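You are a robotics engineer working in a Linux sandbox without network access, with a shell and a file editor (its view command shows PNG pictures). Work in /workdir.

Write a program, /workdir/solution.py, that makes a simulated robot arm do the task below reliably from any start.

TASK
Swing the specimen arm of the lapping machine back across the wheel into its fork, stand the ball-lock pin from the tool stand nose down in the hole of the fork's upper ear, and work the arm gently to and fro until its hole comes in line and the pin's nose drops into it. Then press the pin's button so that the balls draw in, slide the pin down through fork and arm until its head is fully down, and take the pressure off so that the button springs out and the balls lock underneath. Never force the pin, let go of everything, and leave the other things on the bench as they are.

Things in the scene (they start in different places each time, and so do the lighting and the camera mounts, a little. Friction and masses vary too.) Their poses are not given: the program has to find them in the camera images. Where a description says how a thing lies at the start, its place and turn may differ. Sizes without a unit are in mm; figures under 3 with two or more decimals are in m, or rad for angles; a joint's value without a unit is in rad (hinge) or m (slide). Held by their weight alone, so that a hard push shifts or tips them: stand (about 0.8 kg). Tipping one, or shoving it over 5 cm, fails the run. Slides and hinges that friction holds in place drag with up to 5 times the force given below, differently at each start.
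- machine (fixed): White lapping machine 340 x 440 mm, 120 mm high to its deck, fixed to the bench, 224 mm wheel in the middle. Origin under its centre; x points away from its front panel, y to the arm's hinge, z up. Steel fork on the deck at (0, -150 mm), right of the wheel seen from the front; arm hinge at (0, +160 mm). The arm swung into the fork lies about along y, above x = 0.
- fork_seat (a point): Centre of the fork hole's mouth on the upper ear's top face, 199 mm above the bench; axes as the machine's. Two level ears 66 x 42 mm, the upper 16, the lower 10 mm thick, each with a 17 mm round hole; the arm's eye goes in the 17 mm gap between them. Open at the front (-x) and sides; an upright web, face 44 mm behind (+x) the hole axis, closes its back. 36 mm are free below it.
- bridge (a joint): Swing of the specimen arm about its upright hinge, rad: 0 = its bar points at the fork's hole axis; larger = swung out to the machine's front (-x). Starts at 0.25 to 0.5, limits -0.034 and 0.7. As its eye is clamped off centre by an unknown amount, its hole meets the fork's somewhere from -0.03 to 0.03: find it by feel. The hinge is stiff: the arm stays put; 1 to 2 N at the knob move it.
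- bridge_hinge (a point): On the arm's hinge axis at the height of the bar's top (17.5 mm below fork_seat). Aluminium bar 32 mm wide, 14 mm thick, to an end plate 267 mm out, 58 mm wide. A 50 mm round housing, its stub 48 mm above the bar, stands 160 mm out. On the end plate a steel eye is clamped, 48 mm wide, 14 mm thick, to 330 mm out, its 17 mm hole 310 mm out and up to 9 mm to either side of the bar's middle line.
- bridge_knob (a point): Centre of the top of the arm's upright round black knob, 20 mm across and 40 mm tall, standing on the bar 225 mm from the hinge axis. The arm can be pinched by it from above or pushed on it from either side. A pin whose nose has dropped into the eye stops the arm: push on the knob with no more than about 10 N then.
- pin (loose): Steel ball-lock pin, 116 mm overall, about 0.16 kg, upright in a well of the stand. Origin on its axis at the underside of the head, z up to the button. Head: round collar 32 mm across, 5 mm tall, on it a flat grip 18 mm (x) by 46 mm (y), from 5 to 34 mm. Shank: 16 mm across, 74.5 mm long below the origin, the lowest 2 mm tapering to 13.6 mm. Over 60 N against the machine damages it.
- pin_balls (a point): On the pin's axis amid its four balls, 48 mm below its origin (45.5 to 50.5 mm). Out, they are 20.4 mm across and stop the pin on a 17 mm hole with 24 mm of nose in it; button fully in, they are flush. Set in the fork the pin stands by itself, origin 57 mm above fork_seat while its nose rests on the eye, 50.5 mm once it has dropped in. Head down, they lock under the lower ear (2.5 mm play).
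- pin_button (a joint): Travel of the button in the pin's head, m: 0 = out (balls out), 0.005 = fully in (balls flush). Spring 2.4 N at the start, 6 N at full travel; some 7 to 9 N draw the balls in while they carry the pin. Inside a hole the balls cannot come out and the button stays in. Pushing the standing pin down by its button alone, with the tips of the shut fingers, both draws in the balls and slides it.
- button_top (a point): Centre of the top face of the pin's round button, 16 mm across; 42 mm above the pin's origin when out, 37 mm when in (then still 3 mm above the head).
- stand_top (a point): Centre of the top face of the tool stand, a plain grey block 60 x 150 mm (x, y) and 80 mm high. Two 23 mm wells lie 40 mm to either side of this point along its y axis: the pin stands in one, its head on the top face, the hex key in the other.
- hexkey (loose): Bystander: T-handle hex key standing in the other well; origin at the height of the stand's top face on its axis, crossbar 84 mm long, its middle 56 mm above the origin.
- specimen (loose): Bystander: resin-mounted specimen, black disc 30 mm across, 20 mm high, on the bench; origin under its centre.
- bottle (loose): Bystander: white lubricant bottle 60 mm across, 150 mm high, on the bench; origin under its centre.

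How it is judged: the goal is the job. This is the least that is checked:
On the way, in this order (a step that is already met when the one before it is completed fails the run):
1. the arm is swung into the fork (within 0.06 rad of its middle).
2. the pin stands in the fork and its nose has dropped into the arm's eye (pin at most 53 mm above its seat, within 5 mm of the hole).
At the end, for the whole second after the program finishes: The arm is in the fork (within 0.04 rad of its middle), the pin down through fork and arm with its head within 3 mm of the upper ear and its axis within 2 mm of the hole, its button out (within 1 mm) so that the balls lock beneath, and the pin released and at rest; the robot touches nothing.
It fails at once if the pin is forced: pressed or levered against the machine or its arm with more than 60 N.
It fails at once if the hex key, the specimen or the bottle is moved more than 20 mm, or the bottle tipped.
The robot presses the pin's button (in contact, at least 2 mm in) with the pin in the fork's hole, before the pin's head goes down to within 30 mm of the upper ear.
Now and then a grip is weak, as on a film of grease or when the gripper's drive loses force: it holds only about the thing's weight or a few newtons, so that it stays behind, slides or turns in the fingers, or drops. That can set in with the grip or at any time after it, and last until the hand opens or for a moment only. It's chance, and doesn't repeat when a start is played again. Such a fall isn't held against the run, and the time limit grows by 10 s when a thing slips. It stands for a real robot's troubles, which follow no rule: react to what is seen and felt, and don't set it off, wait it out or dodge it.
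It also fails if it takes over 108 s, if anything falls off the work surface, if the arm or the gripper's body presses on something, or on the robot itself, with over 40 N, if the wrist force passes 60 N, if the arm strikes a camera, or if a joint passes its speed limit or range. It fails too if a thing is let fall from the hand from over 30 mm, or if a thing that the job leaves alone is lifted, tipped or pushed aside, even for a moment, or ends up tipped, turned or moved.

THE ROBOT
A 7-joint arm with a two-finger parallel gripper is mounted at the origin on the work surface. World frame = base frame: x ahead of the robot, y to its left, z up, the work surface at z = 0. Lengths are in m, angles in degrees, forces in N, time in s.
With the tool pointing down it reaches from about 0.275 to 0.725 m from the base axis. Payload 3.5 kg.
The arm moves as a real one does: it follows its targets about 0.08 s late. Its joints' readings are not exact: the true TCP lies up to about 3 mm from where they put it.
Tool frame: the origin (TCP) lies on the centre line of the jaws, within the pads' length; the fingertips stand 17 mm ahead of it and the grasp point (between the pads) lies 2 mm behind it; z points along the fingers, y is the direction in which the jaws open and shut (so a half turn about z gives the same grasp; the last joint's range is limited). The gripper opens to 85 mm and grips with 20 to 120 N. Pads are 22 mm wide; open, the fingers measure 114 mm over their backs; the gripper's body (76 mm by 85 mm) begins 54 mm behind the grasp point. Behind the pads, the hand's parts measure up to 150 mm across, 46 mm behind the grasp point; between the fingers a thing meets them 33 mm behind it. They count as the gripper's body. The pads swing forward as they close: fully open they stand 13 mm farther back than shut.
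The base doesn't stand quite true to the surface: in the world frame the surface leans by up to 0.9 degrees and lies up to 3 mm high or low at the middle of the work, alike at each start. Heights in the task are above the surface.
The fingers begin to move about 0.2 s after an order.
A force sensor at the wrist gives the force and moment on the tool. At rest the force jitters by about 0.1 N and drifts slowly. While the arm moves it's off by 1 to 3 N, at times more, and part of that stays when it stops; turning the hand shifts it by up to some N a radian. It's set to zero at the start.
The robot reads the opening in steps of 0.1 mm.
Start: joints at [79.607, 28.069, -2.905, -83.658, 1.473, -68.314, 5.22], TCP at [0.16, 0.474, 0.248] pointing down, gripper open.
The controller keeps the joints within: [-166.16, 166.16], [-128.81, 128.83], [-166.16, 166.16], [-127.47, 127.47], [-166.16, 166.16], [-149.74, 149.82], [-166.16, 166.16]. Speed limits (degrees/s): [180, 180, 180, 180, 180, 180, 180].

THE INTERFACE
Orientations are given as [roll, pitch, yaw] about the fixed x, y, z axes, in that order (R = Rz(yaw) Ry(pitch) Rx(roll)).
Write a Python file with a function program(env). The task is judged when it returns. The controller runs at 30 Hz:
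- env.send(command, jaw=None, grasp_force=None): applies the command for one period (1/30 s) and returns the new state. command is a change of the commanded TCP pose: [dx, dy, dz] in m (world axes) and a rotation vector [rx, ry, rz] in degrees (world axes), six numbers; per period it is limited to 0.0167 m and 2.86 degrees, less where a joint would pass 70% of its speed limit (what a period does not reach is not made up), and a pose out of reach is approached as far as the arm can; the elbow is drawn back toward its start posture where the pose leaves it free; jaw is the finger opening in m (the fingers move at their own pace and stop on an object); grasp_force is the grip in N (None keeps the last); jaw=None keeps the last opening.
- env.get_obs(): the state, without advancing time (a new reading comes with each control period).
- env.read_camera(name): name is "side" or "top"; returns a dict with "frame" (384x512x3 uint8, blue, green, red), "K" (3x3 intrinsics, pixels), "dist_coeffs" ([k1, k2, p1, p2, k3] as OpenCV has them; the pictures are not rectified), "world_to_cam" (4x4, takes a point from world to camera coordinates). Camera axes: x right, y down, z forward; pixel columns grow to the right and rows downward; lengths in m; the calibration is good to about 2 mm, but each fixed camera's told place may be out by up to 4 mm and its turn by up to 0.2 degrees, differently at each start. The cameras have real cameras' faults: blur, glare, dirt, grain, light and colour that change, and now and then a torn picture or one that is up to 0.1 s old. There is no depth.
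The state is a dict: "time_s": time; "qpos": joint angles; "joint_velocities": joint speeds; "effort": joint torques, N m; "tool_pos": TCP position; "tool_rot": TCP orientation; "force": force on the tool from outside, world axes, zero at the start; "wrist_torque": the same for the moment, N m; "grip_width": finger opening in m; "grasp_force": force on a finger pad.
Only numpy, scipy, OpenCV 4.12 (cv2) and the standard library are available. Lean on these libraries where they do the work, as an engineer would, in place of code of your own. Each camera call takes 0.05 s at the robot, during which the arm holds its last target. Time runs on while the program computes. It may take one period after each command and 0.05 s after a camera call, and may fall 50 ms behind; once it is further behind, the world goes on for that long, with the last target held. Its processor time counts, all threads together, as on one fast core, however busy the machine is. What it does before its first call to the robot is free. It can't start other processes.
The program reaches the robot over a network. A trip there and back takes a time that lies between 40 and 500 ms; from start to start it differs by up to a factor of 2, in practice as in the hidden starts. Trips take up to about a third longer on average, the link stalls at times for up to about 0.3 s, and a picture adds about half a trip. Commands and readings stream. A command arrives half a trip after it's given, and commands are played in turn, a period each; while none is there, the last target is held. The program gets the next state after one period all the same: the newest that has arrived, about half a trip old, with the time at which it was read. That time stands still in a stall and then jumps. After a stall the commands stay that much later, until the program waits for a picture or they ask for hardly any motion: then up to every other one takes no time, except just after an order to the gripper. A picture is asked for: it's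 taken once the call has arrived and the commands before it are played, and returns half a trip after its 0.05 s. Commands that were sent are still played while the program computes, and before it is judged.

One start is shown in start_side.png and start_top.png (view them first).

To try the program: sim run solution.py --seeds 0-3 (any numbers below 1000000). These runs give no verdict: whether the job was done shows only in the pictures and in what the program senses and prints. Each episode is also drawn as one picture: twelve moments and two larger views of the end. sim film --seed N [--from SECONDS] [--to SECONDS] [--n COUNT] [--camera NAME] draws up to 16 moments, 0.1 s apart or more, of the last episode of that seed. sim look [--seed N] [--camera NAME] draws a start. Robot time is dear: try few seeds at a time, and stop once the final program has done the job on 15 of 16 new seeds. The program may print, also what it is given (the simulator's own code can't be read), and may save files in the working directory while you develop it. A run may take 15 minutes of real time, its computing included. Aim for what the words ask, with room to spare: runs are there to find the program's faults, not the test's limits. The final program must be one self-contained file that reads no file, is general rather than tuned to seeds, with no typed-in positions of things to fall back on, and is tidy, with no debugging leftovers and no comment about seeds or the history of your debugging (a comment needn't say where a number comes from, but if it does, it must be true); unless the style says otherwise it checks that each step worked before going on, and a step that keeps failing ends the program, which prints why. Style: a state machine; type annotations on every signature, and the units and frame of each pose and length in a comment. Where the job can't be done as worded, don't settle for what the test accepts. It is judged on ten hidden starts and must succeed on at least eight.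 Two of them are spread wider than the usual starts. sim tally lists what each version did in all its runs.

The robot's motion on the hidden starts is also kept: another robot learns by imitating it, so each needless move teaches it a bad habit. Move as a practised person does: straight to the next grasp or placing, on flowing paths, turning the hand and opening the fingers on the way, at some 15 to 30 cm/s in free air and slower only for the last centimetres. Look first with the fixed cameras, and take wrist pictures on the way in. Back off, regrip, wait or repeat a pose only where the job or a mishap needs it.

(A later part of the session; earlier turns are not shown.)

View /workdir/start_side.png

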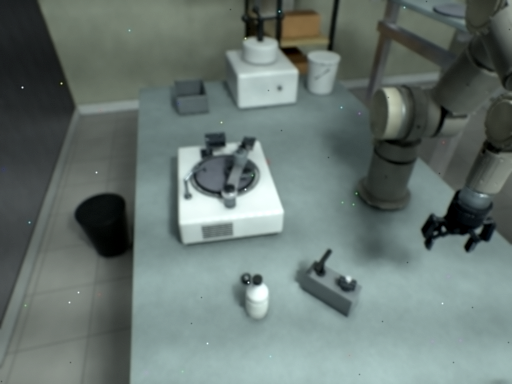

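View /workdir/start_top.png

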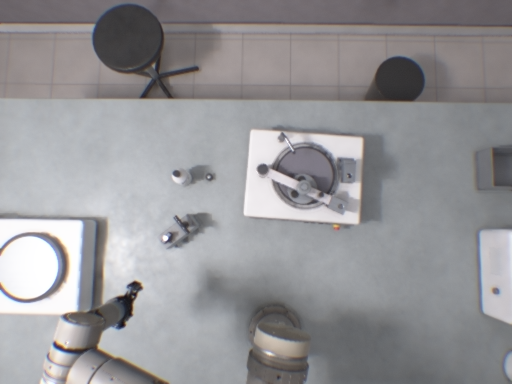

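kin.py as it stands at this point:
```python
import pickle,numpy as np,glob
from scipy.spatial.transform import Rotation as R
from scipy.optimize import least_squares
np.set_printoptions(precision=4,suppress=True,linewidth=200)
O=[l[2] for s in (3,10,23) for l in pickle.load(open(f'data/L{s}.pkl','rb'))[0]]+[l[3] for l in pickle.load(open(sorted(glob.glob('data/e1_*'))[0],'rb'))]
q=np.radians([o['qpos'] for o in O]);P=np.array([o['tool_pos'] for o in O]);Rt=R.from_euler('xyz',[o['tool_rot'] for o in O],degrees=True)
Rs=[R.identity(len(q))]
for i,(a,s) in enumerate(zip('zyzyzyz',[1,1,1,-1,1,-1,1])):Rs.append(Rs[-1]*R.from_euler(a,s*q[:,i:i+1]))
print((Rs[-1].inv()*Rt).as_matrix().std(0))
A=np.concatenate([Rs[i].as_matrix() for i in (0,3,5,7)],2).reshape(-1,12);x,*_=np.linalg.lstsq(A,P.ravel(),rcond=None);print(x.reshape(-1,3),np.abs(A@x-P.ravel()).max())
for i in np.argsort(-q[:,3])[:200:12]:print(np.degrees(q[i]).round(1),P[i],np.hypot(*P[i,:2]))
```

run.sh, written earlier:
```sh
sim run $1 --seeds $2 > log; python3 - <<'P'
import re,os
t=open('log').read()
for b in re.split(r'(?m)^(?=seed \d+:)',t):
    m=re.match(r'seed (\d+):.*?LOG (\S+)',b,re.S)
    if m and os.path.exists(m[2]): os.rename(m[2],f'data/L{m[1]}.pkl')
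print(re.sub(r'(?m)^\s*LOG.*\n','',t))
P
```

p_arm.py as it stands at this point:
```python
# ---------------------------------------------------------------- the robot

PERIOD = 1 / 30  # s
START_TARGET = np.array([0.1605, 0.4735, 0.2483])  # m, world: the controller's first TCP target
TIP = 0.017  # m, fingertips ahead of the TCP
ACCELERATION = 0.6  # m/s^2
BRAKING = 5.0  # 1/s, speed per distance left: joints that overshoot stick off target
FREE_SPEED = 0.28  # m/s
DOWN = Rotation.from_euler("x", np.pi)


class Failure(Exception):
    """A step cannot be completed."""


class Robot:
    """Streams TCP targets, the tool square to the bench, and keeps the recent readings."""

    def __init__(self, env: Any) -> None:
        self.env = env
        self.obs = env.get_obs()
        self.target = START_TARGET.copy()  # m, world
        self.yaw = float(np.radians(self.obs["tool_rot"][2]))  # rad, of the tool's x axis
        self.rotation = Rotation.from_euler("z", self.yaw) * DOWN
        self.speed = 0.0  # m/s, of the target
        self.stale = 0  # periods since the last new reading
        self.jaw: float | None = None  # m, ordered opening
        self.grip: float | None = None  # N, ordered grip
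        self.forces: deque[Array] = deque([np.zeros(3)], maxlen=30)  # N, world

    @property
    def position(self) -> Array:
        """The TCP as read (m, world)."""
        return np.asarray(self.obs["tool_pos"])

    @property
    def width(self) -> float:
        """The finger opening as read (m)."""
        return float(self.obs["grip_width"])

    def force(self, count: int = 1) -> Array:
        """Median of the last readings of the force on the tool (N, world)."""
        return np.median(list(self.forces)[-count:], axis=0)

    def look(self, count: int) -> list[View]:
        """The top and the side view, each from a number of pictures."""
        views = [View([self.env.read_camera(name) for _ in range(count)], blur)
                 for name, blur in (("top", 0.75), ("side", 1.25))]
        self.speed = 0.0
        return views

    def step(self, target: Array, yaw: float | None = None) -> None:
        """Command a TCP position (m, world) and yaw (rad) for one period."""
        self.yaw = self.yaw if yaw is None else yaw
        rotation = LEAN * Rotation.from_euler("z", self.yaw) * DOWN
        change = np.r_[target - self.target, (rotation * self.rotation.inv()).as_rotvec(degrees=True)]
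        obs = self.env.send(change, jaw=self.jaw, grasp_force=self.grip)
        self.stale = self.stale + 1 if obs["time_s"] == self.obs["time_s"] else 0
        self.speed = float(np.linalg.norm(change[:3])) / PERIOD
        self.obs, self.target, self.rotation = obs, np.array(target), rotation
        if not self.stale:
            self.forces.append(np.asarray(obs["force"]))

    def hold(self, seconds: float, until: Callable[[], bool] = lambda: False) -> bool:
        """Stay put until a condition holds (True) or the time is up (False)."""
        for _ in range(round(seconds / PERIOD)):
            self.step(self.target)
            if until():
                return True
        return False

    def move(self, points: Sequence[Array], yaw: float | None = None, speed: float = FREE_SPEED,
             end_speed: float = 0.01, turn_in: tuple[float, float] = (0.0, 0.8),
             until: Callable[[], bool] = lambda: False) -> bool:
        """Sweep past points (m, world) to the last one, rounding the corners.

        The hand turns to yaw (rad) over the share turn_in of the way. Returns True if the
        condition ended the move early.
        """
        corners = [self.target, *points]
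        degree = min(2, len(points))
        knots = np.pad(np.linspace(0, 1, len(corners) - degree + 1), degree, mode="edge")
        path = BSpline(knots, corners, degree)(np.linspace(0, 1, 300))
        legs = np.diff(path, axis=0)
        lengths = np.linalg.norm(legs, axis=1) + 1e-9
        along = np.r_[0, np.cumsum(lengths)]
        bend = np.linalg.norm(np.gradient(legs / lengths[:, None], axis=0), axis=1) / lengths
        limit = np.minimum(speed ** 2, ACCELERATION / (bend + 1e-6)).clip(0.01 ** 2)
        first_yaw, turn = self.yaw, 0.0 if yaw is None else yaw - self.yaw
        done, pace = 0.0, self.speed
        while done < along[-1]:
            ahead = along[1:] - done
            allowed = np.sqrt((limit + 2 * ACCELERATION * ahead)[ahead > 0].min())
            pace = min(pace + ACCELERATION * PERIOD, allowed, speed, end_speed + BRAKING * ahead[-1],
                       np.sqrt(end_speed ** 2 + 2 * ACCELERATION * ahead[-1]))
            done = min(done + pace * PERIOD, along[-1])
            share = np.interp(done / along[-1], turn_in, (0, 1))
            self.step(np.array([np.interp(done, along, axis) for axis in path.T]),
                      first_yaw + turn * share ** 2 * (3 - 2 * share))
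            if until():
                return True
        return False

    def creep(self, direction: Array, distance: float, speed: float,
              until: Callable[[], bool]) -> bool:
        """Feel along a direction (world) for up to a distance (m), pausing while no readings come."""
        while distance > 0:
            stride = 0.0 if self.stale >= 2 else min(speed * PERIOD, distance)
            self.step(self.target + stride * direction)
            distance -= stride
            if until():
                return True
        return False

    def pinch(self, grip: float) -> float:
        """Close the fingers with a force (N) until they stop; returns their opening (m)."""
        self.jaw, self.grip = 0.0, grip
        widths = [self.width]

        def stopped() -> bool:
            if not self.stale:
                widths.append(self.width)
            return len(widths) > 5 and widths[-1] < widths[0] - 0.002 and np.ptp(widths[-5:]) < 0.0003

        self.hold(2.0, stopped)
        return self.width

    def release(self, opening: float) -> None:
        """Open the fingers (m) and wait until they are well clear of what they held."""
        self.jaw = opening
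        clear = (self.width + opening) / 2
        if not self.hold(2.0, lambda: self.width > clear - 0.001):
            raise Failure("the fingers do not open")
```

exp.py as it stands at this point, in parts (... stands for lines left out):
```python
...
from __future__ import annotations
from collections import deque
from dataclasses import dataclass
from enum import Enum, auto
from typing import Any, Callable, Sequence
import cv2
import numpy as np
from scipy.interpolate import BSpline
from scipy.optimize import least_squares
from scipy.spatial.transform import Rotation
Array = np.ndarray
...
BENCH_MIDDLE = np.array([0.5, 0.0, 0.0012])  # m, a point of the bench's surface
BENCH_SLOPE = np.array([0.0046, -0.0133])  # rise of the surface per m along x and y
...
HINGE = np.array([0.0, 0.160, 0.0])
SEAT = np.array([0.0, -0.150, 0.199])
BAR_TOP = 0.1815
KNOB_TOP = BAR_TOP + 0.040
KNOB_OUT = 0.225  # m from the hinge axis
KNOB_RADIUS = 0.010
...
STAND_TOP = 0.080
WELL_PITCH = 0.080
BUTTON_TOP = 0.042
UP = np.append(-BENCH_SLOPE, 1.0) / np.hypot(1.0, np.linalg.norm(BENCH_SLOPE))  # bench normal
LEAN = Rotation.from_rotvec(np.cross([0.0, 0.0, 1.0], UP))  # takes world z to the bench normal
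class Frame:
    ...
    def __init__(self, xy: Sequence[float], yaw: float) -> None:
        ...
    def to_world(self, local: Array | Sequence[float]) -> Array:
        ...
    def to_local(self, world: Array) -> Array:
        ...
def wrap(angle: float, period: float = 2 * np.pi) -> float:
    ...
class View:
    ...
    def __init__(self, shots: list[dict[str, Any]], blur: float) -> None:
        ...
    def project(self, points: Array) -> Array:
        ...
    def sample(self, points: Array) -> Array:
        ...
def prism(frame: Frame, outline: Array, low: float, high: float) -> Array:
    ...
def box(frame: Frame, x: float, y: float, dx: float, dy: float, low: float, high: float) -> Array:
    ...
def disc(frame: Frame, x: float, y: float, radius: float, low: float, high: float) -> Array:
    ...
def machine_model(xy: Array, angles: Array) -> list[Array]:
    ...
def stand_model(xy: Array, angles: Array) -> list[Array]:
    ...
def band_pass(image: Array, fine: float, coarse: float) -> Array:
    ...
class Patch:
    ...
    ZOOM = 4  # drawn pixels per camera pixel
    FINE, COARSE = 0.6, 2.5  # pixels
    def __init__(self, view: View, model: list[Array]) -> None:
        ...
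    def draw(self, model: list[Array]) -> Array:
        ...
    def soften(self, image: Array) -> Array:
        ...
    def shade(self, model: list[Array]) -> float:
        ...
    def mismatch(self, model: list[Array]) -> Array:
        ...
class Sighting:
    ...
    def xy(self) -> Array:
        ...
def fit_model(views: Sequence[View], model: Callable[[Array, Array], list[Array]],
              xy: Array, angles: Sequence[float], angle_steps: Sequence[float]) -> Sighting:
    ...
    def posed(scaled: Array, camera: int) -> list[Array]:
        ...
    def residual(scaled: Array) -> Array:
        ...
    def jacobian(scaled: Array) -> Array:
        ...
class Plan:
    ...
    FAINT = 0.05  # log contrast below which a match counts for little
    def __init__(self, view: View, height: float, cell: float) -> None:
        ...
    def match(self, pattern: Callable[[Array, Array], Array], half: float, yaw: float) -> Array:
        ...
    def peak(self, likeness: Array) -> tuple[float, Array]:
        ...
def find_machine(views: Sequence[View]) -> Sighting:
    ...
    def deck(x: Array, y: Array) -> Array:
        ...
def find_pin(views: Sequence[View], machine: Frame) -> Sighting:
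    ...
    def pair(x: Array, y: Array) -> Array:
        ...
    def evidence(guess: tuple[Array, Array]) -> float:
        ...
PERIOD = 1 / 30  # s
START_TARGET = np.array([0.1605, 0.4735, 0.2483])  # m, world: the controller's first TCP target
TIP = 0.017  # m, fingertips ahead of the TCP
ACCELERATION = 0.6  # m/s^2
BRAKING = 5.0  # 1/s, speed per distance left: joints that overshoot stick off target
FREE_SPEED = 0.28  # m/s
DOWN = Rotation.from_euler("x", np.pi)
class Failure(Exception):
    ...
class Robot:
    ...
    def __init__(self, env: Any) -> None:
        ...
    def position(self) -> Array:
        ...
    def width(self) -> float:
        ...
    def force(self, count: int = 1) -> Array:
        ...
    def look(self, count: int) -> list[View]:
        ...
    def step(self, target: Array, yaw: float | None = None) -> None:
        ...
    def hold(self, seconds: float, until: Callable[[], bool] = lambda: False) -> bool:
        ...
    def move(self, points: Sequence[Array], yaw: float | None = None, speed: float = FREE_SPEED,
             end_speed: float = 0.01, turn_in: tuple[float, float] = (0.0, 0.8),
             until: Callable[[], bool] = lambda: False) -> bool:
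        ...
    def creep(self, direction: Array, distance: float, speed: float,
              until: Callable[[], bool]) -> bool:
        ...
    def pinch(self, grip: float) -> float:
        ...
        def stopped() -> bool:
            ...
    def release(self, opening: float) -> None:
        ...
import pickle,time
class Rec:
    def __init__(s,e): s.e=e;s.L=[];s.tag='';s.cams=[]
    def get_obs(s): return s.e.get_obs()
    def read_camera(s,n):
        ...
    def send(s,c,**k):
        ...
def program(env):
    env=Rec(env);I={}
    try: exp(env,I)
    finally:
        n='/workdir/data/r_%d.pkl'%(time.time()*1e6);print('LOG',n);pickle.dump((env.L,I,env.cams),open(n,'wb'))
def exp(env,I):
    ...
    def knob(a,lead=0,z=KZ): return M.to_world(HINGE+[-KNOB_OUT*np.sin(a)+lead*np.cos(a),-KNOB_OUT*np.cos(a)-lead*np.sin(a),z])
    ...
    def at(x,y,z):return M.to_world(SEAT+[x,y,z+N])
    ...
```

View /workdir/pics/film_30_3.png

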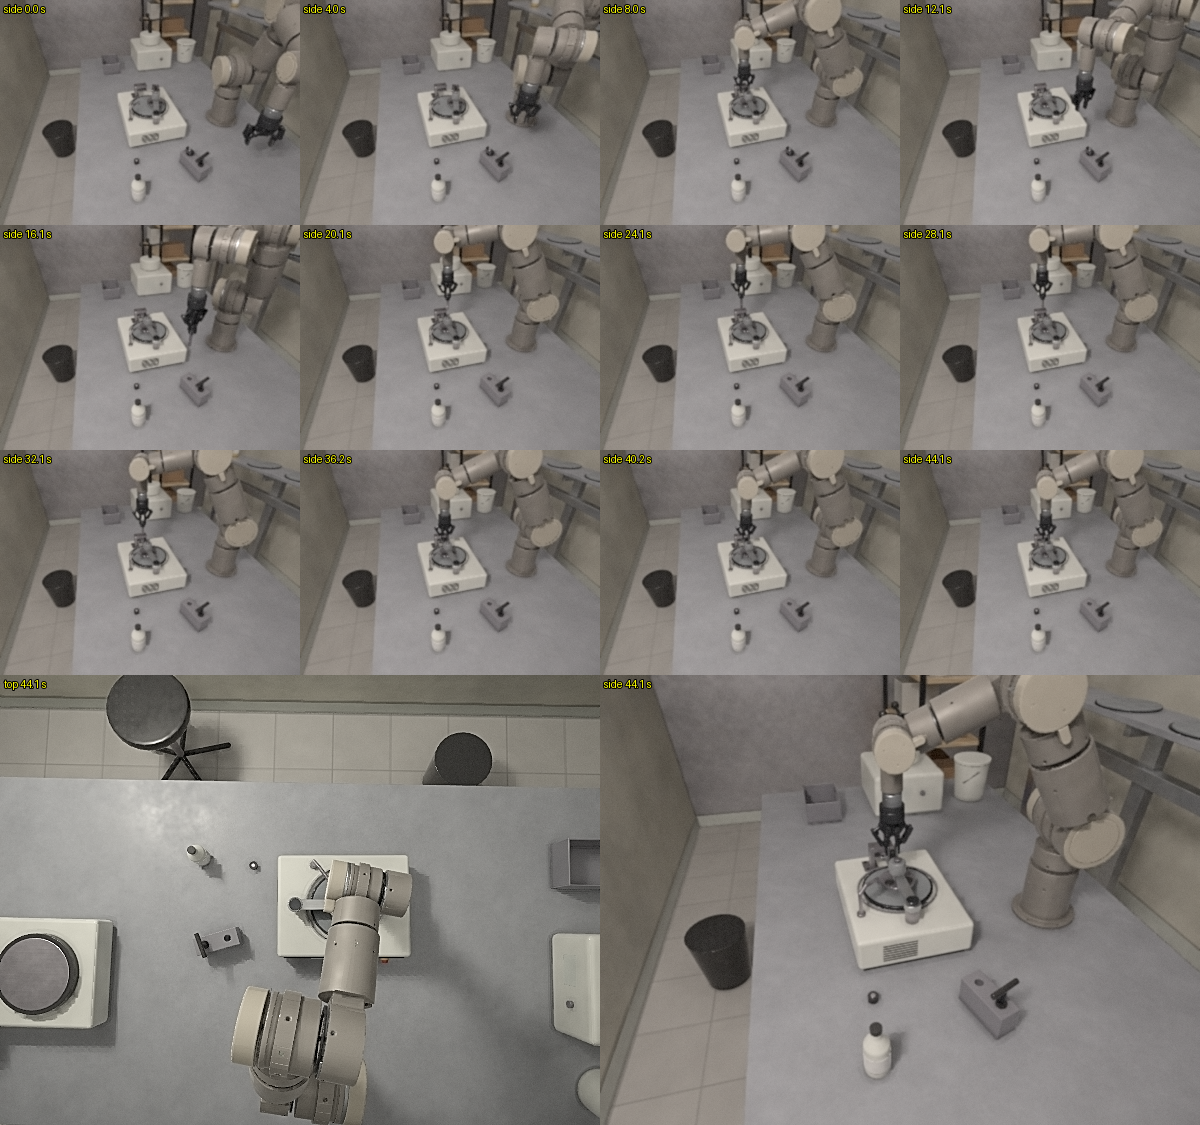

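```bash
cd /workdir; cat >> kin.py <<'E'
print('---')
cols=[(0,2),(1,0),(1,1),(2,2),(2,0),(3,0),(3,1),(4,0),(4,2),(5,0),(5,1),(6,0),(6,2),(0,0),(0,1)]
A=np.stack([Rs[i].as_matrix()[:,:,j] for i,j in cols],2).reshape(-1,len(cols));x,*_=np.linalg.lstsq(A,P.ravel(),rcond=None);print(dict(zip(cols,x.round(4).tolist())),np.abs(A@x-P.ravel()).max())
def fk(q):
    Rs=[R.identity()]
    for i,(a,s) in enumerate(zip('zyzyzyz',[1,1,1,-1,1,-1,1])):Rs.append(Rs[-1]*R.from_euler(a,s*q[i]))
    return sum(v*Rs[i].as_matrix()[:,j] for v,(i,j) in zip(x,cols)),Rs[-1].as_matrix()[:,2]
from scipy.optimize import minimize
for z in (.22,.26,.28,.3,.31,.32,.33,.35,.38):
  o=[]
  for b in (.01,.5,1.5):
    r=minimize(lambda q:-np.hypot(*fk(q)[0][:2]),np.radians([0,50,0,-30,0,-100,0]),bounds=[(-3,3)]*2+[(-b,b)]+[(-3,3)]*4,constraints=dict(type='eq',fun=lambda q:[fk(q)[0][2]-z,*fk(q)[1][:2]]));o+=[-r.fun,np.degrees(r.x[3])]
  print(z,np.array(o))
import vis
print(sorted(round(float(np.hypot(*vis.Frame(m.xy,m.angles[0]).to_world(vis.SEAT)[:2])),3) for m,p in pickle.load(open('R.pkl','rb'))))
L=pickle.load(open('data/L23.pkl','rb'))[0]
for t,p,o in [l for l in L if 16<l[2]['time_s']<29][::8]:print(t,o['time_s'],np.hypot(*p[:2]).round(3),p[2].round(3),((o['tool_pos']-p)*1e3).round(1),o['qpos'].round(),o['tool_rot'].round(1))
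E
python3 kin.py | sed -n '/---/,$p'
```

```text
---
{(0, 2): 0.3447, (1, 0): -0.0, (1, 1): 0.1194, (2, 2): 0.4167, (2, 0): 0.0, (3, 0): -0.0, (3, 1): -0.0993, (4, 0): -0.0, (4, 2): 0.3311, (5, 0): -0.0, (5, 1): -0.0761, (6, 0): -0.0, (6, 2): 0.3441, (0, 0): 0.0, (0, 1): -0.0} 1.4432899320127035e-15
0.22 [  0.7171  -0.2957   0.7235 -13.4554   0.7492 -29.0993]
0.26 [  0.7036  -0.2955   0.7101 -13.3503   0.7365 -29.0216]
0.28 [  0.6959  -0.2943   0.7025 -13.2964   0.7292 -28.9702]
0.3 [  0.6876  -0.2945   0.6942 -13.2414   0.7213 -29.0575]
0.31 [  0.6831  -0.2952   0.6898 -13.2136   0.7172 -28.8744]
0.32 [  0.6785  -0.2892   0.6852 -13.1853   0.7128 -28.838 ]
0.33 [  0.6737  -0.2904   0.6805 -13.1565   0.7083 -28.762 ]
0.35 [  0.6636  -0.2969   0.6704 -13.0978   0.6988 -28.7128]
0.38 [  0.6469  -0.296    0.6538 -13.0062   0.6831 -28.5584]
[0.546, 0.554, 0.555, 0.57, 0.575, 0.58, 0.619, 0.637, 0.647, 0.649, 0.652, 0.659, 0.664, 0.674, 0.678, 0.681, 0.688, 0.689, 0.694, 0.695, 0.702, 0.703, 0.709, 0.716]
pinch 16.025 0.663 0.101 [0.2 0.2 0.1] [ 35.  54.  13. -60. -12. -68. -48.] [179.8   0.8  95.7]
lift 16.2833 0.663 0.115 [  0.3   0.  -13.9] [ 35.  54.  13. -60. -12. -68. -48.] [179.8   0.8  95.7]
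lift 16.55 0.664 0.171 [  0.4  -0.8 -69.9] [ 35.  54.  13. -60. -12. -68. -49.] [179.8   0.8  95.7]
lift 16.8083 0.664 0.246 [  -0.2   -3.3 -123.8] [ 35.  53.  13. -58. -12. -70. -49.] [-180.     1.    95.7]
lift 17.0917 0.663 0.311 [  -1.4    1.  -118.3] [ 35.  49.  14. -53. -12. -79. -49.] [180.    0.8  95.8]
lift 17.3333 0.648 0.351 [ -6.2  36.3 -90.2] [ 35.  47.  17. -45. -13. -90. -49.] [179.9   0.8  95.8]
lift 17.625 0.622 0.376 [-15.5 100.9 -52.2] [  34.   47.   22.  -34.  -16. -101.  -49.] [179.9   0.6  95.2]
lift 17.8583 0.602 0.387 [-18.9 134.6 -29.4] [  31.   44.   21.  -34.  -16. -104.  -51.] [179.7   0.6  94. ]
lift 18.1583 0.59 0.391 [-18.  125.6  -8.9] [  24.   38.   18.  -40.  -12. -103.  -56.] [179.6   0.7  91.3]
lift 18.4083 0.588 0.392 [-19.  130.7  -1.3] [  19.   36.   15.  -44.  -10. -101.  -60.] [179.5   0.7  89. ]
lift 18.675 0.595 0.391 [-19.2 130.9   3.3] [  12.   34.   13.  -45.   -8. -101.  -65.] [179.5   0.7  86.6]
lift 18.9583 0.612 0.388 [-19.  126.4   7.4] [   5.   34.   12.  -45.   -8. -100.  -71.] [179.4   0.7  84.6]
lift 19.2083 0.636 0.381 [-20.  130.3  13.6] [  -2.   36.   12.  -43.   -8. -101.  -77.] [179.4   0.7  83.4]
lift 19.4917 0.66 0.364 [-16.9 108.7  26.5] [  -9.   40.   15.  -37.  -10. -104.  -84.] [179.4   0.7  83.3]
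lift 19.75 0.664 0.333 [-7.7 44.6 48.5] [ -16.   45.   20.  -27.  -15. -108.  -90.] [179.4   0.8  83.3]
lift 20.0083 0.664 0.302 [-1.2  1.  58.2] [ -20.   49.   24.  -23.  -20. -110.  -93.] [179.5   0.7  83.1]
lift 20.2917 0.668 0.296 [-5.3  1.  24.7] [ -20.   47.   19.  -35.  -15. -100.  -93.] [179.7   0.8  83.5]
tx 20.5583 0.67 0.296 [-5.4  1.   4.9] [-20.  47.  17. -38. -13. -96. -93.] [179.6   0.8  83.4]
tx 20.825 0.671 0.296 [-1.9  0.5  0. ] [-20.  48.  18. -37. -14. -96. -93.] [179.6   0.7  83.4]
tx 21.0667 0.672 0.296 [-1.9  0.2  0.2] [-20.  48.  19. -37. -14. -96. -93.] [179.6   0.7  83.3]
tx 21.35 0.673 0.296 [-1.9  0.2  0. ] [-21.  48.  19. -37. -15. -96. -93.] [179.6   0.7  83.3]
tx 21.6167 0.674 0.296 [-1.9  0.2 -0. ] [-21.  48.  20. -36. -15. -97. -93.] [179.7   0.7  83.3]
tx 21.875 0.675 0.296 [-1.9  0.2 -0. ] [-21.  48.  20. -36. -16. -97. -92.] [179.7   0.7  83.3]
tx 22.1417 0.676 0.296 [-1.9  0.2 -0. ] [-21.  48.  20. -36. -16. -97. -92.] [179.7   0.7  83.3]
tx 22.4083 0.677 0.296 [-1.9  0.2 -0. ] [-21.  49.  21. -35. -16. -97. -92.] [179.7   0.7  83.3]
tx 22.6917 0.678 0.296 [-1.8  0.2 -0. ] [-21.  49.  21. -35. -17. -98. -92.] [179.7   0.7  83.3]
tx 22.9417 0.679 0.296 [-2.   0.2 -0.1] [-21.  49.  22. -35. -17. -98. -92.] [179.7   0.7  83.3]
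tx 23.2167 0.68 0.296 [-1.6  0.1 -0.1] [-21.  49.  22. -34. -18. -98. -92.] [179.8   0.7  83.3]
go 23.4833 0.67 0.301 [ 8.6 -1.2 -5. ] [-21.  49.  23. -34. -18. -99. -92.] [179.8   0.7  83.3]
go 23.7583 0.677 0.317 [  3.7   7.2 -21. ] [-21.  49.  23. -34. -18. -99. -92.] [179.8   0.7  83.3]
go 24.0167 0.712 0.316 [-30.2  43.8  -9.5] [-21.  47.  21. -37. -16. -98. -92.] [179.7   0.8  83.3]
go 24.2833 0.717 0.3 [-22.5  30.3  23.4] [ -22.   51.   29.  -24.  -25. -106.  -94.] [179.4   1.2  83.5]
go 24.525 0.716 0.297 [-7.1  8.4 14. ] [ -30.   53.   57.  -22.  -47. -112.  -93.] [179.6   0.2  83.3]
ty 24.7833 0.716 0.297 [-8.2  1.9  2.4] [ -31.   52.   53.  -29.  -42. -108.  -91.] [179.8   0.9  83.1]
ty 25.075 0.716 0.297 [-6.9  6.9  0.1] [ -31.   51.   52.  -31.  -41. -106.  -90.] [179.7   0.7  83.4]
ty 25.3583 0.715 0.297 [-6.7  8.  -0.1] [ -31.   51.   52.  -31.  -40. -106.  -90.] [179.8   0.8  83.5]
ty 25.6167 0.715 0.297 [-6.9  8.   0. ] [ -31.   51.   51.  -31.  -40. -106.  -90.] [179.8   0.8  83.4]
go 25.8833 0.716 0.3 [-6.7 10.  -2.6] [ -31.   51.   51.  -32.  -40. -106.  -89.] [179.7   0.9  83.4]
go 26.1583 0.714 0.321 [ -7.3   4.4 -24.4] [ -31.   51.   51.  -32.  -40. -106.  -89.] [179.8   0.9  83.4]
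go 26.3833 0.707 0.321 [-11.2 -25.6 -14.6] [ -31.   51.   54.  -29.  -43. -109.  -90.] [179.8   1.   83.6]
go 26.6833 0.707 0.31 [-8.7 -9.6 12.7] [ -32.   50.   61.  -30.  -47. -111.  -87.] [179.8   0.6  83.5]
go 26.9417 0.707 0.307 [-6.4 12.7 10.8] [ -30.   48.   55.  -35.  -41. -107.  -85.] [179.8   0.8  83.8]
ins 27.225 0.707 0.306 [-6.8 10.2  3.2] [ -30.   48.   52.  -36.  -38. -105.  -85.] [179.7   0.8  83.5]
ins 27.475 0.707 0.305 [-6.7 10.4  1.4] [ -29.   49.   50.  -35.  -38. -105.  -85.] [179.8   0.8  83.5]
ins 27.7583 0.707 0.304 [-6.6 10.2  1.1] [ -29.   49.   49.  -35.  -37. -105.  -86.] [179.8   0.8  83.5]
ins 27.9917 0.707 0.304 [-6.5 10.2  1.2] [ -28.   49.   48.  -34.  -36. -105.  -86.] [179.8   0.8  83.5]
ins 28.275 0.707 0.303 [-6.5 10.1  1.2] [ -28.   49.   47.  -34.  -36. -105.  -86.] [179.8   0.8  83.5]
ins 28.55 0.707 0.302 [-6.5 10.1  1.5] [ -27.   49.   46.  -33.  -35. -105.  -87.] [179.7   0.8  83.5]
ins 28.8167 0.707 0.302 [-6.5 10.   1.5] [ -27.   49.   46.  -33.  -35. -104.  -87.] [179.7   0.8  83.5]
```

```bash
cd /workdir; python3 - <<'E'
s=open('p_arm.py').read()
def rep(a,b):
    global s
    assert a in s,a; s=s.replace(a,b)
rep('''DOWN = Rotation.from_euler("x", np.pi)
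''','''TURN_RATE = 1.3  # rad/s
SHOULDER = np.array([0.0, 0.0, 0.345])  # m, world
WRIST = 0.344  # m, wrist centre behind the TCP
EASY_STRETCH = 0.71  # m from shoulder to wrist; the elbow is straight at 0.75


def attitude(yaw: float, lean: float = 0.0, heading: float = 0.0) -> Rotation:
    """The tool pointing at the bench with its x axis at yaw, then leant to a heading (rad, world)."""
    tilt = Rotation.from_rotvec(lean * np.array([np.sin(heading), -np.cos(heading), 0.0]))
    return LEAN * tilt * Rotation.from_euler("xz", [np.pi, yaw])


def stretch(tcp: Array, rotation: Rotation) -> Array:
    """Distance from shoulder to wrist (m) at TCP poses (m, world)."""
    return np.linalg.norm(tcp - rotation.apply([0.0, 0.0, WRIST]) - SHOULDER, axis=-1)


def lean_to_reach(tcp: Array, heading: float) -> float:
    """The least lean (rad) to a heading that brings a TCP position (m, world) within easy reach."""
    leans = np.radians(np.arange(0, 23, 2))
    return next((lean for lean in leans
                 if stretch(tcp, attitude(0.0, lean, heading)) < EASY_STRETCH), leans[-1])
''')
rep('''        self.yaw = float(np.radians(self.obs["tool_rot"][2]))  # rad, of the tool's x axis
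        self.rotation = Rotation.from_euler("z", self.yaw) * DOWN
''','''        self.rotation = Rotation.from_euler("xz", [180, self.obs["tool_rot"][2]], degrees=True)
''')
rep('''Streams TCP targets, the tool square to the bench, and''','Streams TCP targets and')
rep('''        self.forces: deque[Array] = deque([np.zeros(3)], maxlen=30)  # N, world''','''        self.readings: deque[dict[str, Any]] = deque([self.obs], maxlen=30)''')
rep('''        return np.median(list(self.forces)[-count:], axis=0)
''','''        return np.median(self.recent("force", count), axis=0)

    def moment(self, count: int = 1) -> Array:
        """Median of the last readings of the moment at the wrist (N m, world)."""
        return np.median(self.recent("wrist_torque", count), axis=0)

    def recent(self, key: str, count: int) -> Array:
        """The last readings of one quantity, oldest first."""
        return np.array([obs[key] for obs in self.readings][-count:])
''')
rep('''    @property
    def width''','''    @property
    def orientation(self) -> Rotation:
        """The tool's orientation as read (world)."""
        return Rotation.from_euler("xyz", self.obs["tool_rot"], degrees=True)

    @property
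    def width''')
rep('''yaw: float | None = None) -> None:
        """Command a TCP position (m, world) and yaw (rad) for one period."""
        self.yaw = self.yaw if yaw is None else yaw
        rotation = LEAN * Rotation.from_euler("z", self.yaw) * DOWN
''','''rotation: Rotation | None = None) -> None:
        """Command a TCP pose (m, world) for one period."""
        rotation = self.rotation if rotation is None else rotation
''')
rep('''self.forces.append(np.asarray(obs["force"]))''','self.readings.append(obs)')
a=s.index("    def move");b=s.index("    def creep")
s=s[:a]+'''    def move(self, points: Sequence[Array], rotation: Rotation | None = None,
             speed: float = FREE_SPEED, end_speed: float = 0.01,
             turn_in: tuple[float, float] = (0.0, 0.8),
             until: Callable[[], bool] = lambda: False) -> bool:
        """Sweep past points (m, world) to the last one, rounding the corners.

        The hand takes on the rotation over the stretch turn_in of the way (0 to 1). Returns
        True if the condition ended the move early.
        """
        corners = [self.target, *points]
        degree = min(2, len(points))
        knots = np.pad(np.linspace(0, 1, len(corners) - degree + 1), degree, mode="edge")
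        path = BSpline(knots, corners, degree)(np.linspace(0, 1, 300))
        legs = np.diff(path, axis=0)
        lengths = np.linalg.norm(legs, axis=1) + 1e-9
        along = np.r_[0, np.cumsum(lengths)]

        first = self.rotation
        turn = np.zeros(3) if rotation is None else (rotation * first.inv()).as_rotvec()
        share = np.interp(along / along[-1], turn_in, (0, 1))
        share = share ** 2 * (3 - 2 * share)

        bend = np.linalg.norm(np.gradient(legs / lengths[:, None], axis=0), axis=1) / lengths
        reach = stretch(path, Rotation.from_rotvec(np.outer(share, turn)) * first)[1:]
        limit = np.min([np.sqrt(ACCELERATION / (bend + 1e-6)),
                        TURN_RATE * lengths / (np.diff(share) * np.linalg.norm(turn) + 1e-12),
                        np.interp(reach, (EASY_STRETCH, 0.74), (FREE_SPEED, 0.06))], axis=0)
        limit = np.maximum(limit, 0.005)

        done, pace = 0.0, self.speed
        while done < along[-1]:
            ahead = along[1:] - done
            pace = min(pace + ACCELERATION * PERIOD, speed, end_speed + BRAKING * ahead[-1],
                       np.sqrt((limit ** 2 + 2 * ACCELERATION * (ahead - lengths).clip(0))[ahead > 0].min()),
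                       np.sqrt(end_speed ** 2 + 2 * ACCELERATION * ahead[-1]))
            done = min(done + pace * PERIOD, along[-1])
            self.step(np.array([np.interp(done, along, axis) for axis in path.T]),
                      Rotation.from_rotvec(turn * np.interp(done, along, share)) * first)
            if until():
                return True
        self.speed = pace
        return False

'''+s[b:]
open('p_arm.py','w').write(s)
E
cat > p_job.py <<'E'
# ---------------------------------------------------------------- the job

ARM_STOP = -0.034  # rad, the arm's limit inside the fork
ARM_SEARCH_END = 0.040  # rad, safely past the last angle at which the holes can meet
EAR_FRONT, EAR_SIDE = 0.022, 0.021  # m from the hole's axis to the upper ear's faces
EYE_DEPTH = 0.0175  # m from the seat down to the eye
SHANK, SHANK_RADIUS = 0.0745, 0.008  # m
PIN_ON_EYE, PIN_DROPPED = 0.057, 0.0505  # m, the pin's origin above the seat
BUTTON_TRAVEL = 0.005  # m
PIN_GRIP = 25.0  # N, light enough for the pin to slide in the fingers before it is forced
KNOB_OVERLAP = 0.016  # m, fingertips below the knob's top


class State(Enum):
    """The steps of the job."""

    LOOK = auto()
    SWING_ARM = auto()
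    TAKE_PIN = auto()
    CARRY_PIN = auto()
    STAND_PIN = auto()
    FEEL_FORK = auto()
    WORK_ARM = auto()
    PRESS_PIN = auto()
    LET_GO = auto()
    DONE = auto()


class Job:
    """The state machine: each state's method does its step, checks it and names the next state."""

    machine: Frame
    pin: Frame  # on the bench under the pin, y along its grip
    swing: float  # rad, of the arm as seen
    drag: float  # N at the knob that move the arm
    carry: Rotation  # of the tool, world, while it holds the pin over the fork
    nose: float  # m from the TCP down to the held pin's nose
    bottom: float  # m above the seat, of the fingertips on the fully pressed pin
    idle: Array  # N, world, the force reading with the fingers free above the button

    def __init__(self, env: Any) -> None:
        self.robot = Robot(env)
        self.aim = np.zeros(2)  # m, machine frame: TCP off the seat with the nose over the hole

    def run(self) -> None:
        """Step through the states until the job is done or a step keeps failing."""
        state, visits = State.LOOK, dict.fromkeys(State, 0)
        try:
            while state is not State.DONE:
                visits[state] += 1
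                if visits[state] > 4:
                    raise Failure("the step keeps failing")
                print(f"{self.robot.obs['time_s']:5.1f} s  {state.name}")
                state = getattr(self, state.name.lower())()
            print("Done: the pin is down through fork and arm, its button out.")
        except Failure as failure:
            print(f"Gave up in {state.name}: {failure}")

    # Places and readings

    def over_seat(self, height: float, x: float = 0.0, y: float = 0.0) -> Array:
        """World point (m) at an offset from the fork's seat (m, machine frame)."""
        return self.machine.to_world(SEAT + [x, y, height])

    def nose_at(self, height: float, x: float = 0.0, y: float = 0.0) -> Array:
        """TCP (m, world) that puts the held pin's nose at an offset from the seat (m, machine frame)."""
        return self.over_seat(height + self.nose, x + self.aim[0], y + self.aim[1])

    def off_seat(self) -> Array:
        """The TCP as read, from the seat (m, machine frame)."""
        return self.machine.to_local(self.robot.position) - SEAT

    def knob(self, swing: float) -> Array:
        """The knob's axis at the height of the fingertips (m, world) for a swing (rad)."""
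        return self.machine.to_world(
            HINGE + [-KNOB_OUT * np.sin(swing), -KNOB_OUT * np.cos(swing), KNOB_TOP - KNOB_OVERLAP])

    def astride(self, swing: float, lean: float, lead: float = 0.0) -> tuple[Array, Rotation]:
        """TCP pose (m, world) with a finger either side of the knob, lead (m) nearer the fork."""
        heading = self.machine.yaw - swing
        rotation = attitude(heading + np.pi / 2, lean, heading)
        tips = self.knob(swing) + lead * np.array([np.cos(heading), np.sin(heading), 0.0])
        return tips - rotation.apply([0.0, 0.0, OPEN_TIP]), rotation

    def pin_gone(self) -> bool:
        """Whether the fingers have shut where the pin should be."""
        return self.robot.width < 0.012

    # States

    def look(self) -> State:
        """Find the machine, its arm and the pin with the fixed cameras."""
        views = self.robot.look(3)
        machine = find_machine(views)
        self.machine, self.swing = Frame(machine.xy, machine.angles[0]), machine.angles[1]
        pin = find_pin(views, self.machine)
        self.pin = Frame(pin.xy, pin.angles[1])
        if machine.scores.max() < 0.3 or pin.scores.mean() < 0.33:
            print("The machine or the pin is not clearly seen.")
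            return State.LOOK
        return State.SWING_ARM

    def swing_arm(self) -> State:
        """Push the arm by its knob to its stop in the fork; the stop tells where the fork really is."""
        robot, inward = self.robot, self.machine.axes[0]
        robot.jaw, robot.grip = 0.042, 60.0
        lean = lean_to_reach(self.knob(ARM_STOP) + 0.07 * UP, self.machine.yaw)
        lead = robot.jaw / 2 * np.cos(lean) - KNOB_RADIUS
        start, rotation = self.astride(self.swing, lean)
        robot.move([via(robot.target, start, start[2] + 0.075), start + 0.075 * UP,
                    start + 0.03 * UP, start, self.astride(self.swing, lean, lead / 2)[0]],
                   rotation, end_speed=0.07)

        arc = [self.astride(swing, lean, lead)
               for swing in np.linspace(self.swing, ARM_STOP + 0.008 / KNOB_OUT, 8)]
        free = robot.force(15)
        if robot.move([tcp for tcp, _ in arc], arc[-1][1], speed=0.15, end_speed=0.006,
                      until=lambda: np.linalg.norm(robot.force(3) - free) > 30):
            raise Failure("the arm is blocked on its way to the fork")
        robot.creep(inward, 0.001, 0.006, lambda: False)
        self.drag = float((free - robot.force(7)) @ inward)
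        if not robot.creep(inward, 0.019, 0.006,
                           lambda: (free - robot.force()) @ inward > self.drag + 2.5):
            raise Failure("the arm's stop in the fork was not felt")
        robot.hold(0.2)

        error = self.knob_by_touch() - self.knob(ARM_STOP)
        self.machine = Frame(self.machine.origin + error, self.machine.yaw)
        self.pin = Frame(self.pin.origin + 0.75 * error, self.pin.yaw)  # shares most of the error
        return State.TAKE_PIN

    def knob_by_touch(self) -> Array:
        """The knob's axis (m, world), from the force and twist of a pad that has just met its stop."""
        robot, tool = self.robot, self.robot.orientation
        force = tool.inv().apply(robot.recent("force", 25))
        twist = tool.inv().apply(robot.recent("wrist_torque", 25))[:, 2]
        pad = -robot.width / 2
        across = np.polyfit(force[:, 1], twist + pad * force[:, 0], 1)[0]
        contact = robot.position + tool.apply([np.clip(across, -0.008, 0.008), pad, OPEN_TIP])
        return contact + KNOB_RADIUS * self.machine.axes[0]

    def take_pin(self) -> State:
        """Pinch the pin's flat grip, with the hand leant as far as the reach to the fork needs."""
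        robot = self.robot
        hover = self.over_seat(SHANK + 0.04)
        outward = azimuth(hover)
        lean = lean_to_reach(hover, outward)
        yaw = np.pi / 2 + wrap(self.pin.yaw, np.pi)
        heading = azimuth(self.pin.origin) + wrap(yaw - azimuth(self.pin.origin), np.pi)
        if lean:
            yaw, self.carry = heading, attitude(outward, lean, outward)
        else:
            self.carry = attitude(self.machine.yaw + np.pi / 2)
        height = 0.0075 + TIP * np.cos(lean) + 0.011 * np.sin(lean)  # pads just clear the collar
        self.nose = height + SHANK
        grasp = self.pin.to_world([0.0, 0.0, STAND_TOP + height])

        off = robot.target - 0.008 * self.machine.axes[0]
        robot.move([off, off + 0.03 * UP, off + 0.075 * UP, via(off, grasp, off[2] + 0.07),
                    grasp + 0.13 * UP, grasp + 0.05 * UP, grasp],
                   attitude(yaw, lean, heading), turn_in=(0.08, 0.82))
        if not 0.015 < robot.pinch(PIN_GRIP) < 0.020:
            raise Failure(f"the fingers stopped at {robot.width * 1000:.1f} mm, not on the pin's grip")
        return State.CARRY_PIN

    def carry_pin(self) -> State:
        """Draw the pin from its well and bring its nose to just above the fork's hole."""
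        robot = self.robot
        grasp, over = robot.target, self.nose_at(0.05)
        if robot.move([grasp + 0.07 * UP, grasp + 0.10 * UP, via(grasp, over, over[2] - 0.01, 0.1),
                       via(grasp, over, over[2] + 0.015), over, self.nose_at(0.025),
                       self.nose_at(0.012)], self.carry, end_speed=0.04, turn_in=(0.12, 0.85),
                      until=self.pin_gone):
            raise Failure("the pin is lost")
        return State.STAND_PIN

    def stand_pin(self) -> State:
        """Lower the nose into the hole, yielding sideways, until it is on the eye; let go."""
        robot = self.robot
        robot.move([self.nose_at(0.0015)], speed=0.04, end_speed=0.003)
        free, level = robot.force(5), robot.moment(5)
        while True:
            height = self.off_seat()[2] - self.nose
            ordered = self.machine.to_local(robot.target)[2] - SEAT[2] - self.nose
            if (robot.force() - free) @ UP > (4 if height > -0.0005 else 8):
                break
            if height < 0.0017 - EYE_DEPTH or ordered < 0.0003 - EYE_DEPTH:
                break
            push = np.cross(UP, robot.moment() - level) / 0.29  # N on the nose
            give = 0.0006 * np.clip(push - np.clip(push, -0.4, 0.4), -5, 5)
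            sink = np.interp(height, (-0.016, -0.013, -0.004, -0.0012), (0.004, 0.012, 0.012, 0.003))
            robot.step(robot.target + (robot.stale < 2) * (give - sink * UP) * PERIOD)
        print('h', height)
        if height > -0.008:
            return State.FEEL_FORK
        robot.release(0.034)
        return State.WORK_ARM

    def feel_fork(self) -> State:
        """The nose missed the hole: touch the upper ear's side and front with it to find the hole."""
        robot = self.robot
        low, clear = -0.007, 0.038
        robot.move([self.nose_at(0.012), self.nose_at(0.012, 0, clear + 0.003),
                    self.nose_at(low, 0, clear + 0.003), self.nose_at(low, 0, clear - 0.001)], end_speed=0.006)
        self.aim[1] = self.touch(-self.machine.axes[1])[1] - EAR_SIDE - SHANK_RADIUS
        robot.move([self.nose_at(low, -0.003, clear), self.nose_at(low, -clear - 0.004, clear),
                    self.nose_at(low, -clear - 0.004, 0), self.nose_at(low, -clear, 0)], end_speed=0.006)
        self.aim[0] = self.touch(self.machine.axes[0])[0] + EAR_FRONT + SHANK_RADIUS
        robot.move([self.nose_at(low, -clear), self.nose_at(0.016, -clear), self.nose_at(0.018),
                    self.nose_at(0.008)], end_speed=0.03)
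        return State.STAND_PIN

    def touch(self, direction: Array) -> Array:
        """Move the held pin sideways (world) until it touches; returns off_seat() at that moment."""
        robot = self.robot
        robot.creep(direction, 0.001, 0.006, lambda: False)
        level = robot.moment(5)
        if not robot.creep(direction, 0.018, 0.006,
                           lambda: np.linalg.norm(robot.moment() - level) > 0.15):
            raise Failure("the fork's ear was not felt")
        return self.off_seat()

    def work_arm(self) -> State:
        """Ease the arm back from its stop until the pin's nose drops into the eye and holds it."""
        robot, inward = self.robot, self.machine.axes[0]
        over = self.over_seat(PIN_ON_EYE + BUTTON_TOP + TIP + 0.015)
        self.lean = lean = lean_to_reach(over, self.machine.yaw)
        skew = KNOB_OVERLAP * np.tan(lean)
        start, rotation = self.astride(ARM_STOP, lean, skew / 2)
        robot.move([over - 0.005 * UP, over + 0.005 * UP, start + (over - start)[2] * UP, start + 0.04 * UP, start, start - 0.002 * inward],
                   rotation, turn_in=(0.17, 0.75), end_speed=0.005)
        free = robot.force(3)
        if not robot.creep(-inward, (ARM_SEARCH_END - ARM_STOP) * KNOB_OUT + 0.007, 0.004,
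                           lambda: (robot.force() - free) @ inward > self.drag + 2.5):
            raise Failure("the nose did not drop")
        print('drag', self.drag, 'stop at', self.off_seat()[0] * 1e3)
        return State.PRESS_PIN

    def press_pin(self) -> State:
        """Push the pin home by its button with the tips of the shut fingers."""
        robot = self.robot
        reach = robot.rotation.apply([0.0, 0.0, TIP]) - 0.007 * np.sin(self.lean) * UP

        def tips() -> float:
            return float(self.off_seat()[2] + reach @ UP)

        top = self.over_seat(PIN_ON_EYE + BUTTON_TOP, 0.002) - reach
        off = robot.target + 0.006 * self.machine.axes[0]

        def shut_when_clear() -> bool:
            if (robot.target - off) @ UP > 0.025:
                robot.jaw, robot.grip = 0.0, 40.0
            return False

        robot.move([off, off + 0.04 * UP, off + ((top - off)[2] + 0.025) * UP, top + 0.025 * UP, top],
                   end_speed=0.012, until=shut_when_clear)
        free = robot.force(3)
        robot.creep(-UP, 0.058, 0.012, lambda: (robot.force() - free) @ UP > 15)
        robot.creep(-UP, 0.008, 0.002, lambda: (robot.force() - free) @ UP > 12)
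        print('tips', tips())
        return State.LET_GO

    def let_go(self) -> State:
        """Take the pressure off, feel the button follow the fingers out, and move clear."""
        robot = self.robot
        robot.creep(UP, 0.009, 0.012, lambda: False)
        robot.move([robot.target + 0.04 * UP])
        return State.DONE


def azimuth(point: Array) -> float:
    """Direction (rad) of a world point from the robot's base."""
    return float(np.arctan2(point[1], point[0]))


def via(start: Array, end: Array, height: float, share: float = 0.5) -> Array:
    """A world point (m) part of the way between two, at a height and an easy distance from the base."""
    xy = (start + share * (end - start))[:2]
    radius = np.linalg.norm(xy)
    return np.append(xy / radius * np.clip(radius, 0.42, 0.60), height)


def program(env: Any) -> None:
    """Do the job."""
    Job(env).run()
E
sed -i 's|^TIP = 0.017.*|TIP, OPEN_TIP = 0.017, 0.0145  # m, fingertips ahead of the TCP: shut, and half open|' p_arm.py
cat > p_dev.py <<'E'

import pickle,time
class Rec:
    def __init__(s,e): s.e=e;s.L=[];s.tag='';s.cams=[]
    def get_obs(s): return s.e.get_obs()
    def read_camera(s,n):
        c=s.e.read_camera(n);s.cams.append((n,c));return c
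    def send(s,c,**k):
        o=s.e.send(c,**k);s.L.append((s.tag,s.job.robot.target+c[:3],o));return o
def program(env):
    env=Rec(env);I={'S':[]};j=env.job=Job(env)
    def wrapf(n):
        f=getattr(j,n)
        def g():
            env.tag=n;r=f()
            I['S'].append((n,j.machine.origin,j.pin.origin,j.pin.yaw,j.aim.copy()));I['M']=(j.machine.origin,j.machine.axes)
            if n=='swing_arm':print('   corr',((I['S'][-1][1]-I['S'][0][1])*1e3).round(1))
            if n=='feel_fork':print('   aim',(j.aim*1e3).round(1))
            return hook(j,n,r)
        setattr(j,n,g)
    for st in State:
        if st.name!='DONE':wrapf(st.name.lower())
    try: j.run()
    finally:
        n='/workdir/data/r_%d.pkl'%(time.time()*1e6);print('LOG',n);pickle.dump((env.L,I,env.cams),open(n,'wb'))
def hook(j,n,r): return r
E
cat > mk.sh <<'E'
cat p_head.py p_vis.py p_arm.py p_job.py > solution.py; cat solution.py p_dev.py $1 > exp.py
E
echo "def hook(j,n,r): return State.FEEL_FORK if n=='carry_pin' and r==State.STAND_PIN else r" > h1.py; bash mk.sh h1.py; bash run.sh exp.py 3,23,10,14,13,9
```

```text
seed 3: ran (45.42 s, 1.6 s of it while the program computed)
  peaks (forces smoothed over 0.04 s; joint_speed as a share of its limit): {'wrist_N': 15.63, 'joint_speed': 0.27}
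  printed:
      0.0 s  LOOK
      0.0 s  SWING_ARM
       corr [-0.8  1.9 -0. ]
      9.0 s  TAKE_PIN
     13.2 s  CARRY_PIN
     16.7 s  FEEL_FORK
       aim [-0.2 -0.4]
     23.1 s  STAND_PIN
    h -0.012429901274265215
     27.1 s  WORK_ARM
    drag 3.404546214400384 stop at -7.445207021102629
     33.1 s  PRESS_PIN
    tips 0.03671994976286537
     42.5 s  LET_GO
    Done: the pin is down through fork and arm, its button out.
seed 23: ran (49.9 s, 1.69 s of it while the program computed)
  peaks (forces smoothed over 0.04 s; joint_speed as a share of its limit): {'wrist_N': 19.45, 'joint_speed': 0.38}
  printed:
      0.0 s  LOOK
      0.0 s  SWING_ARM
       corr [-0.3 -1.8  0. ]
     10.3 s  TAKE_PIN
     15.0 s  CARRY_PIN
     18.8 s  FEEL_FORK
       aim [-1.5  0.6]
     25.0 s  STAND_PIN
    h -0.010994857846779213
     29.1 s  WORK_ARM
    drag 3.4414246426539874 stop at -13.995795968201447
     36.9 s  PRESS_PIN
    tips 0.03620818600812328
     46.9 s  LET_GO
    Done: the pin is down through fork and arm, its button out.
seed 10: ran (49.08 s, 1.57 s of it while the program computed)
  peaks (forces smoothed over 0.04 s; joint_speed as a share of its limit): {'wrist_N': 19.14, 'joint_speed': 0.56}
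  printed:
      0.0 s  LOOK
      0.0 s  SWING_ARM
       corr [ 1.4 -8.5  0.1]
     11.1 s  TAKE_PIN
     16.1 s  CARRY_PIN
     19.7 s  FEEL_FORK
       aim [0.7 0.9]
     26.4 s  STAND_PIN
    h -0.012256778773711424
     30.6 s  WORK_ARM
    drag 2.92641358310678 stop at -4.397401966347236
     36.2 s  PRESS_PIN
    tips 0.0362176101106118
     46.0 s  LET_GO
    Done: the pin is down through fork and arm, its button out.
seed 14: ran (50.91 s, 2.08 s of it while the program computed)
  peaks (forces smoothed over 0.04 s; joint_speed as a share of its limit): {'wrist_N': 14.54, 'joint_speed': 0.39}
  printed:
      0.0 s  LOOK
      0.0 s  SWING_ARM
       corr [ 0.8 -4.8  0.1]
     10.8 s  TAKE_PIN
     15.8 s  CARRY_PIN
     20.0 s  FEEL_FORK
       aim [ 1.4 -0.6]
     27.0 s  STAND_PIN
    h -0.012827531355170438
     31.1 s  WORK_ARM
    drag 2.1110839331532425 stop at -9.696331129635016
     38.0 s  PRESS_PIN
    tips 0.03620225968566412
     47.9 s  LET_GO
    Done: the pin is down through fork and arm, its button out.
seed 13: ran (52.16 s, 1.62 s of it while the program computed)
  peaks (forces smoothed over 0.04 s; joint_speed as a share of its limit): {'wrist_N': 17.64, 'joint_speed': 0.39}
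  printed:
      0.0 s  LOOK
      0.0 s  SWING_ARM
       corr [-3.2 -5.1  0.1]
     10.3 s  TAKE_PIN
     15.4 s  CARRY_PIN
     19.6 s  FEEL_FORK
       aim [-0.8  0.6]
     26.4 s  STAND_PIN
    h -0.009819540729321091
     30.7 s  WORK_ARM
    drag 2.2536520812722776 stop at -14.957777820010664
     39.1 s  PRESS_PIN
    tips 0.03618498148201553
     49.0 s  LET_GO
    Done: the pin is down through fork and arm, its button out.
seed 9: ran (45.53 s, 1.71 s of it while the program computed)
  peaks (forces smoothed over 0.04 s; joint_speed as a share of its limit): {'wrist_N': 17.13, 'joint_speed': 0.32}
  printed:
      0.0 s  LOOK
      0.0 s  SWING_ARM
       corr [-4.3 -6.4  0.1]
      8.5 s  TAKE_PIN
     12.4 s  CARRY_PIN
     15.7 s  FEEL_FORK
       aim [-0.5  0.3]
     21.8 s  STAND_PIN
    h -0.014079804055847162
     25.6 s  WORK_ARM
    drag 5.205124123718931 stop at -13.79879041361005
     33.2 s  PRESS_PIN
    tips 0.036736224940893916
     42.6 s  LET_GO
    Done: the pin is down through fork and arm, its button out.
seed 3 drawn, picture: /workdir/pics/film_36_3.png
seed 9 drawn, picture: /workdir/pics/film_36_9.png
seed 10 drawn, picture: /workdir/pics/film_36_10.png
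seed 13 drawn, picture: /workdir/pics/film_36_13.png
seed 14 drawn, picture: /workdir/pics/film_36_14.png
seed 23 drawn, picture: /workdir/pics/film_36_23.png
6 run
```

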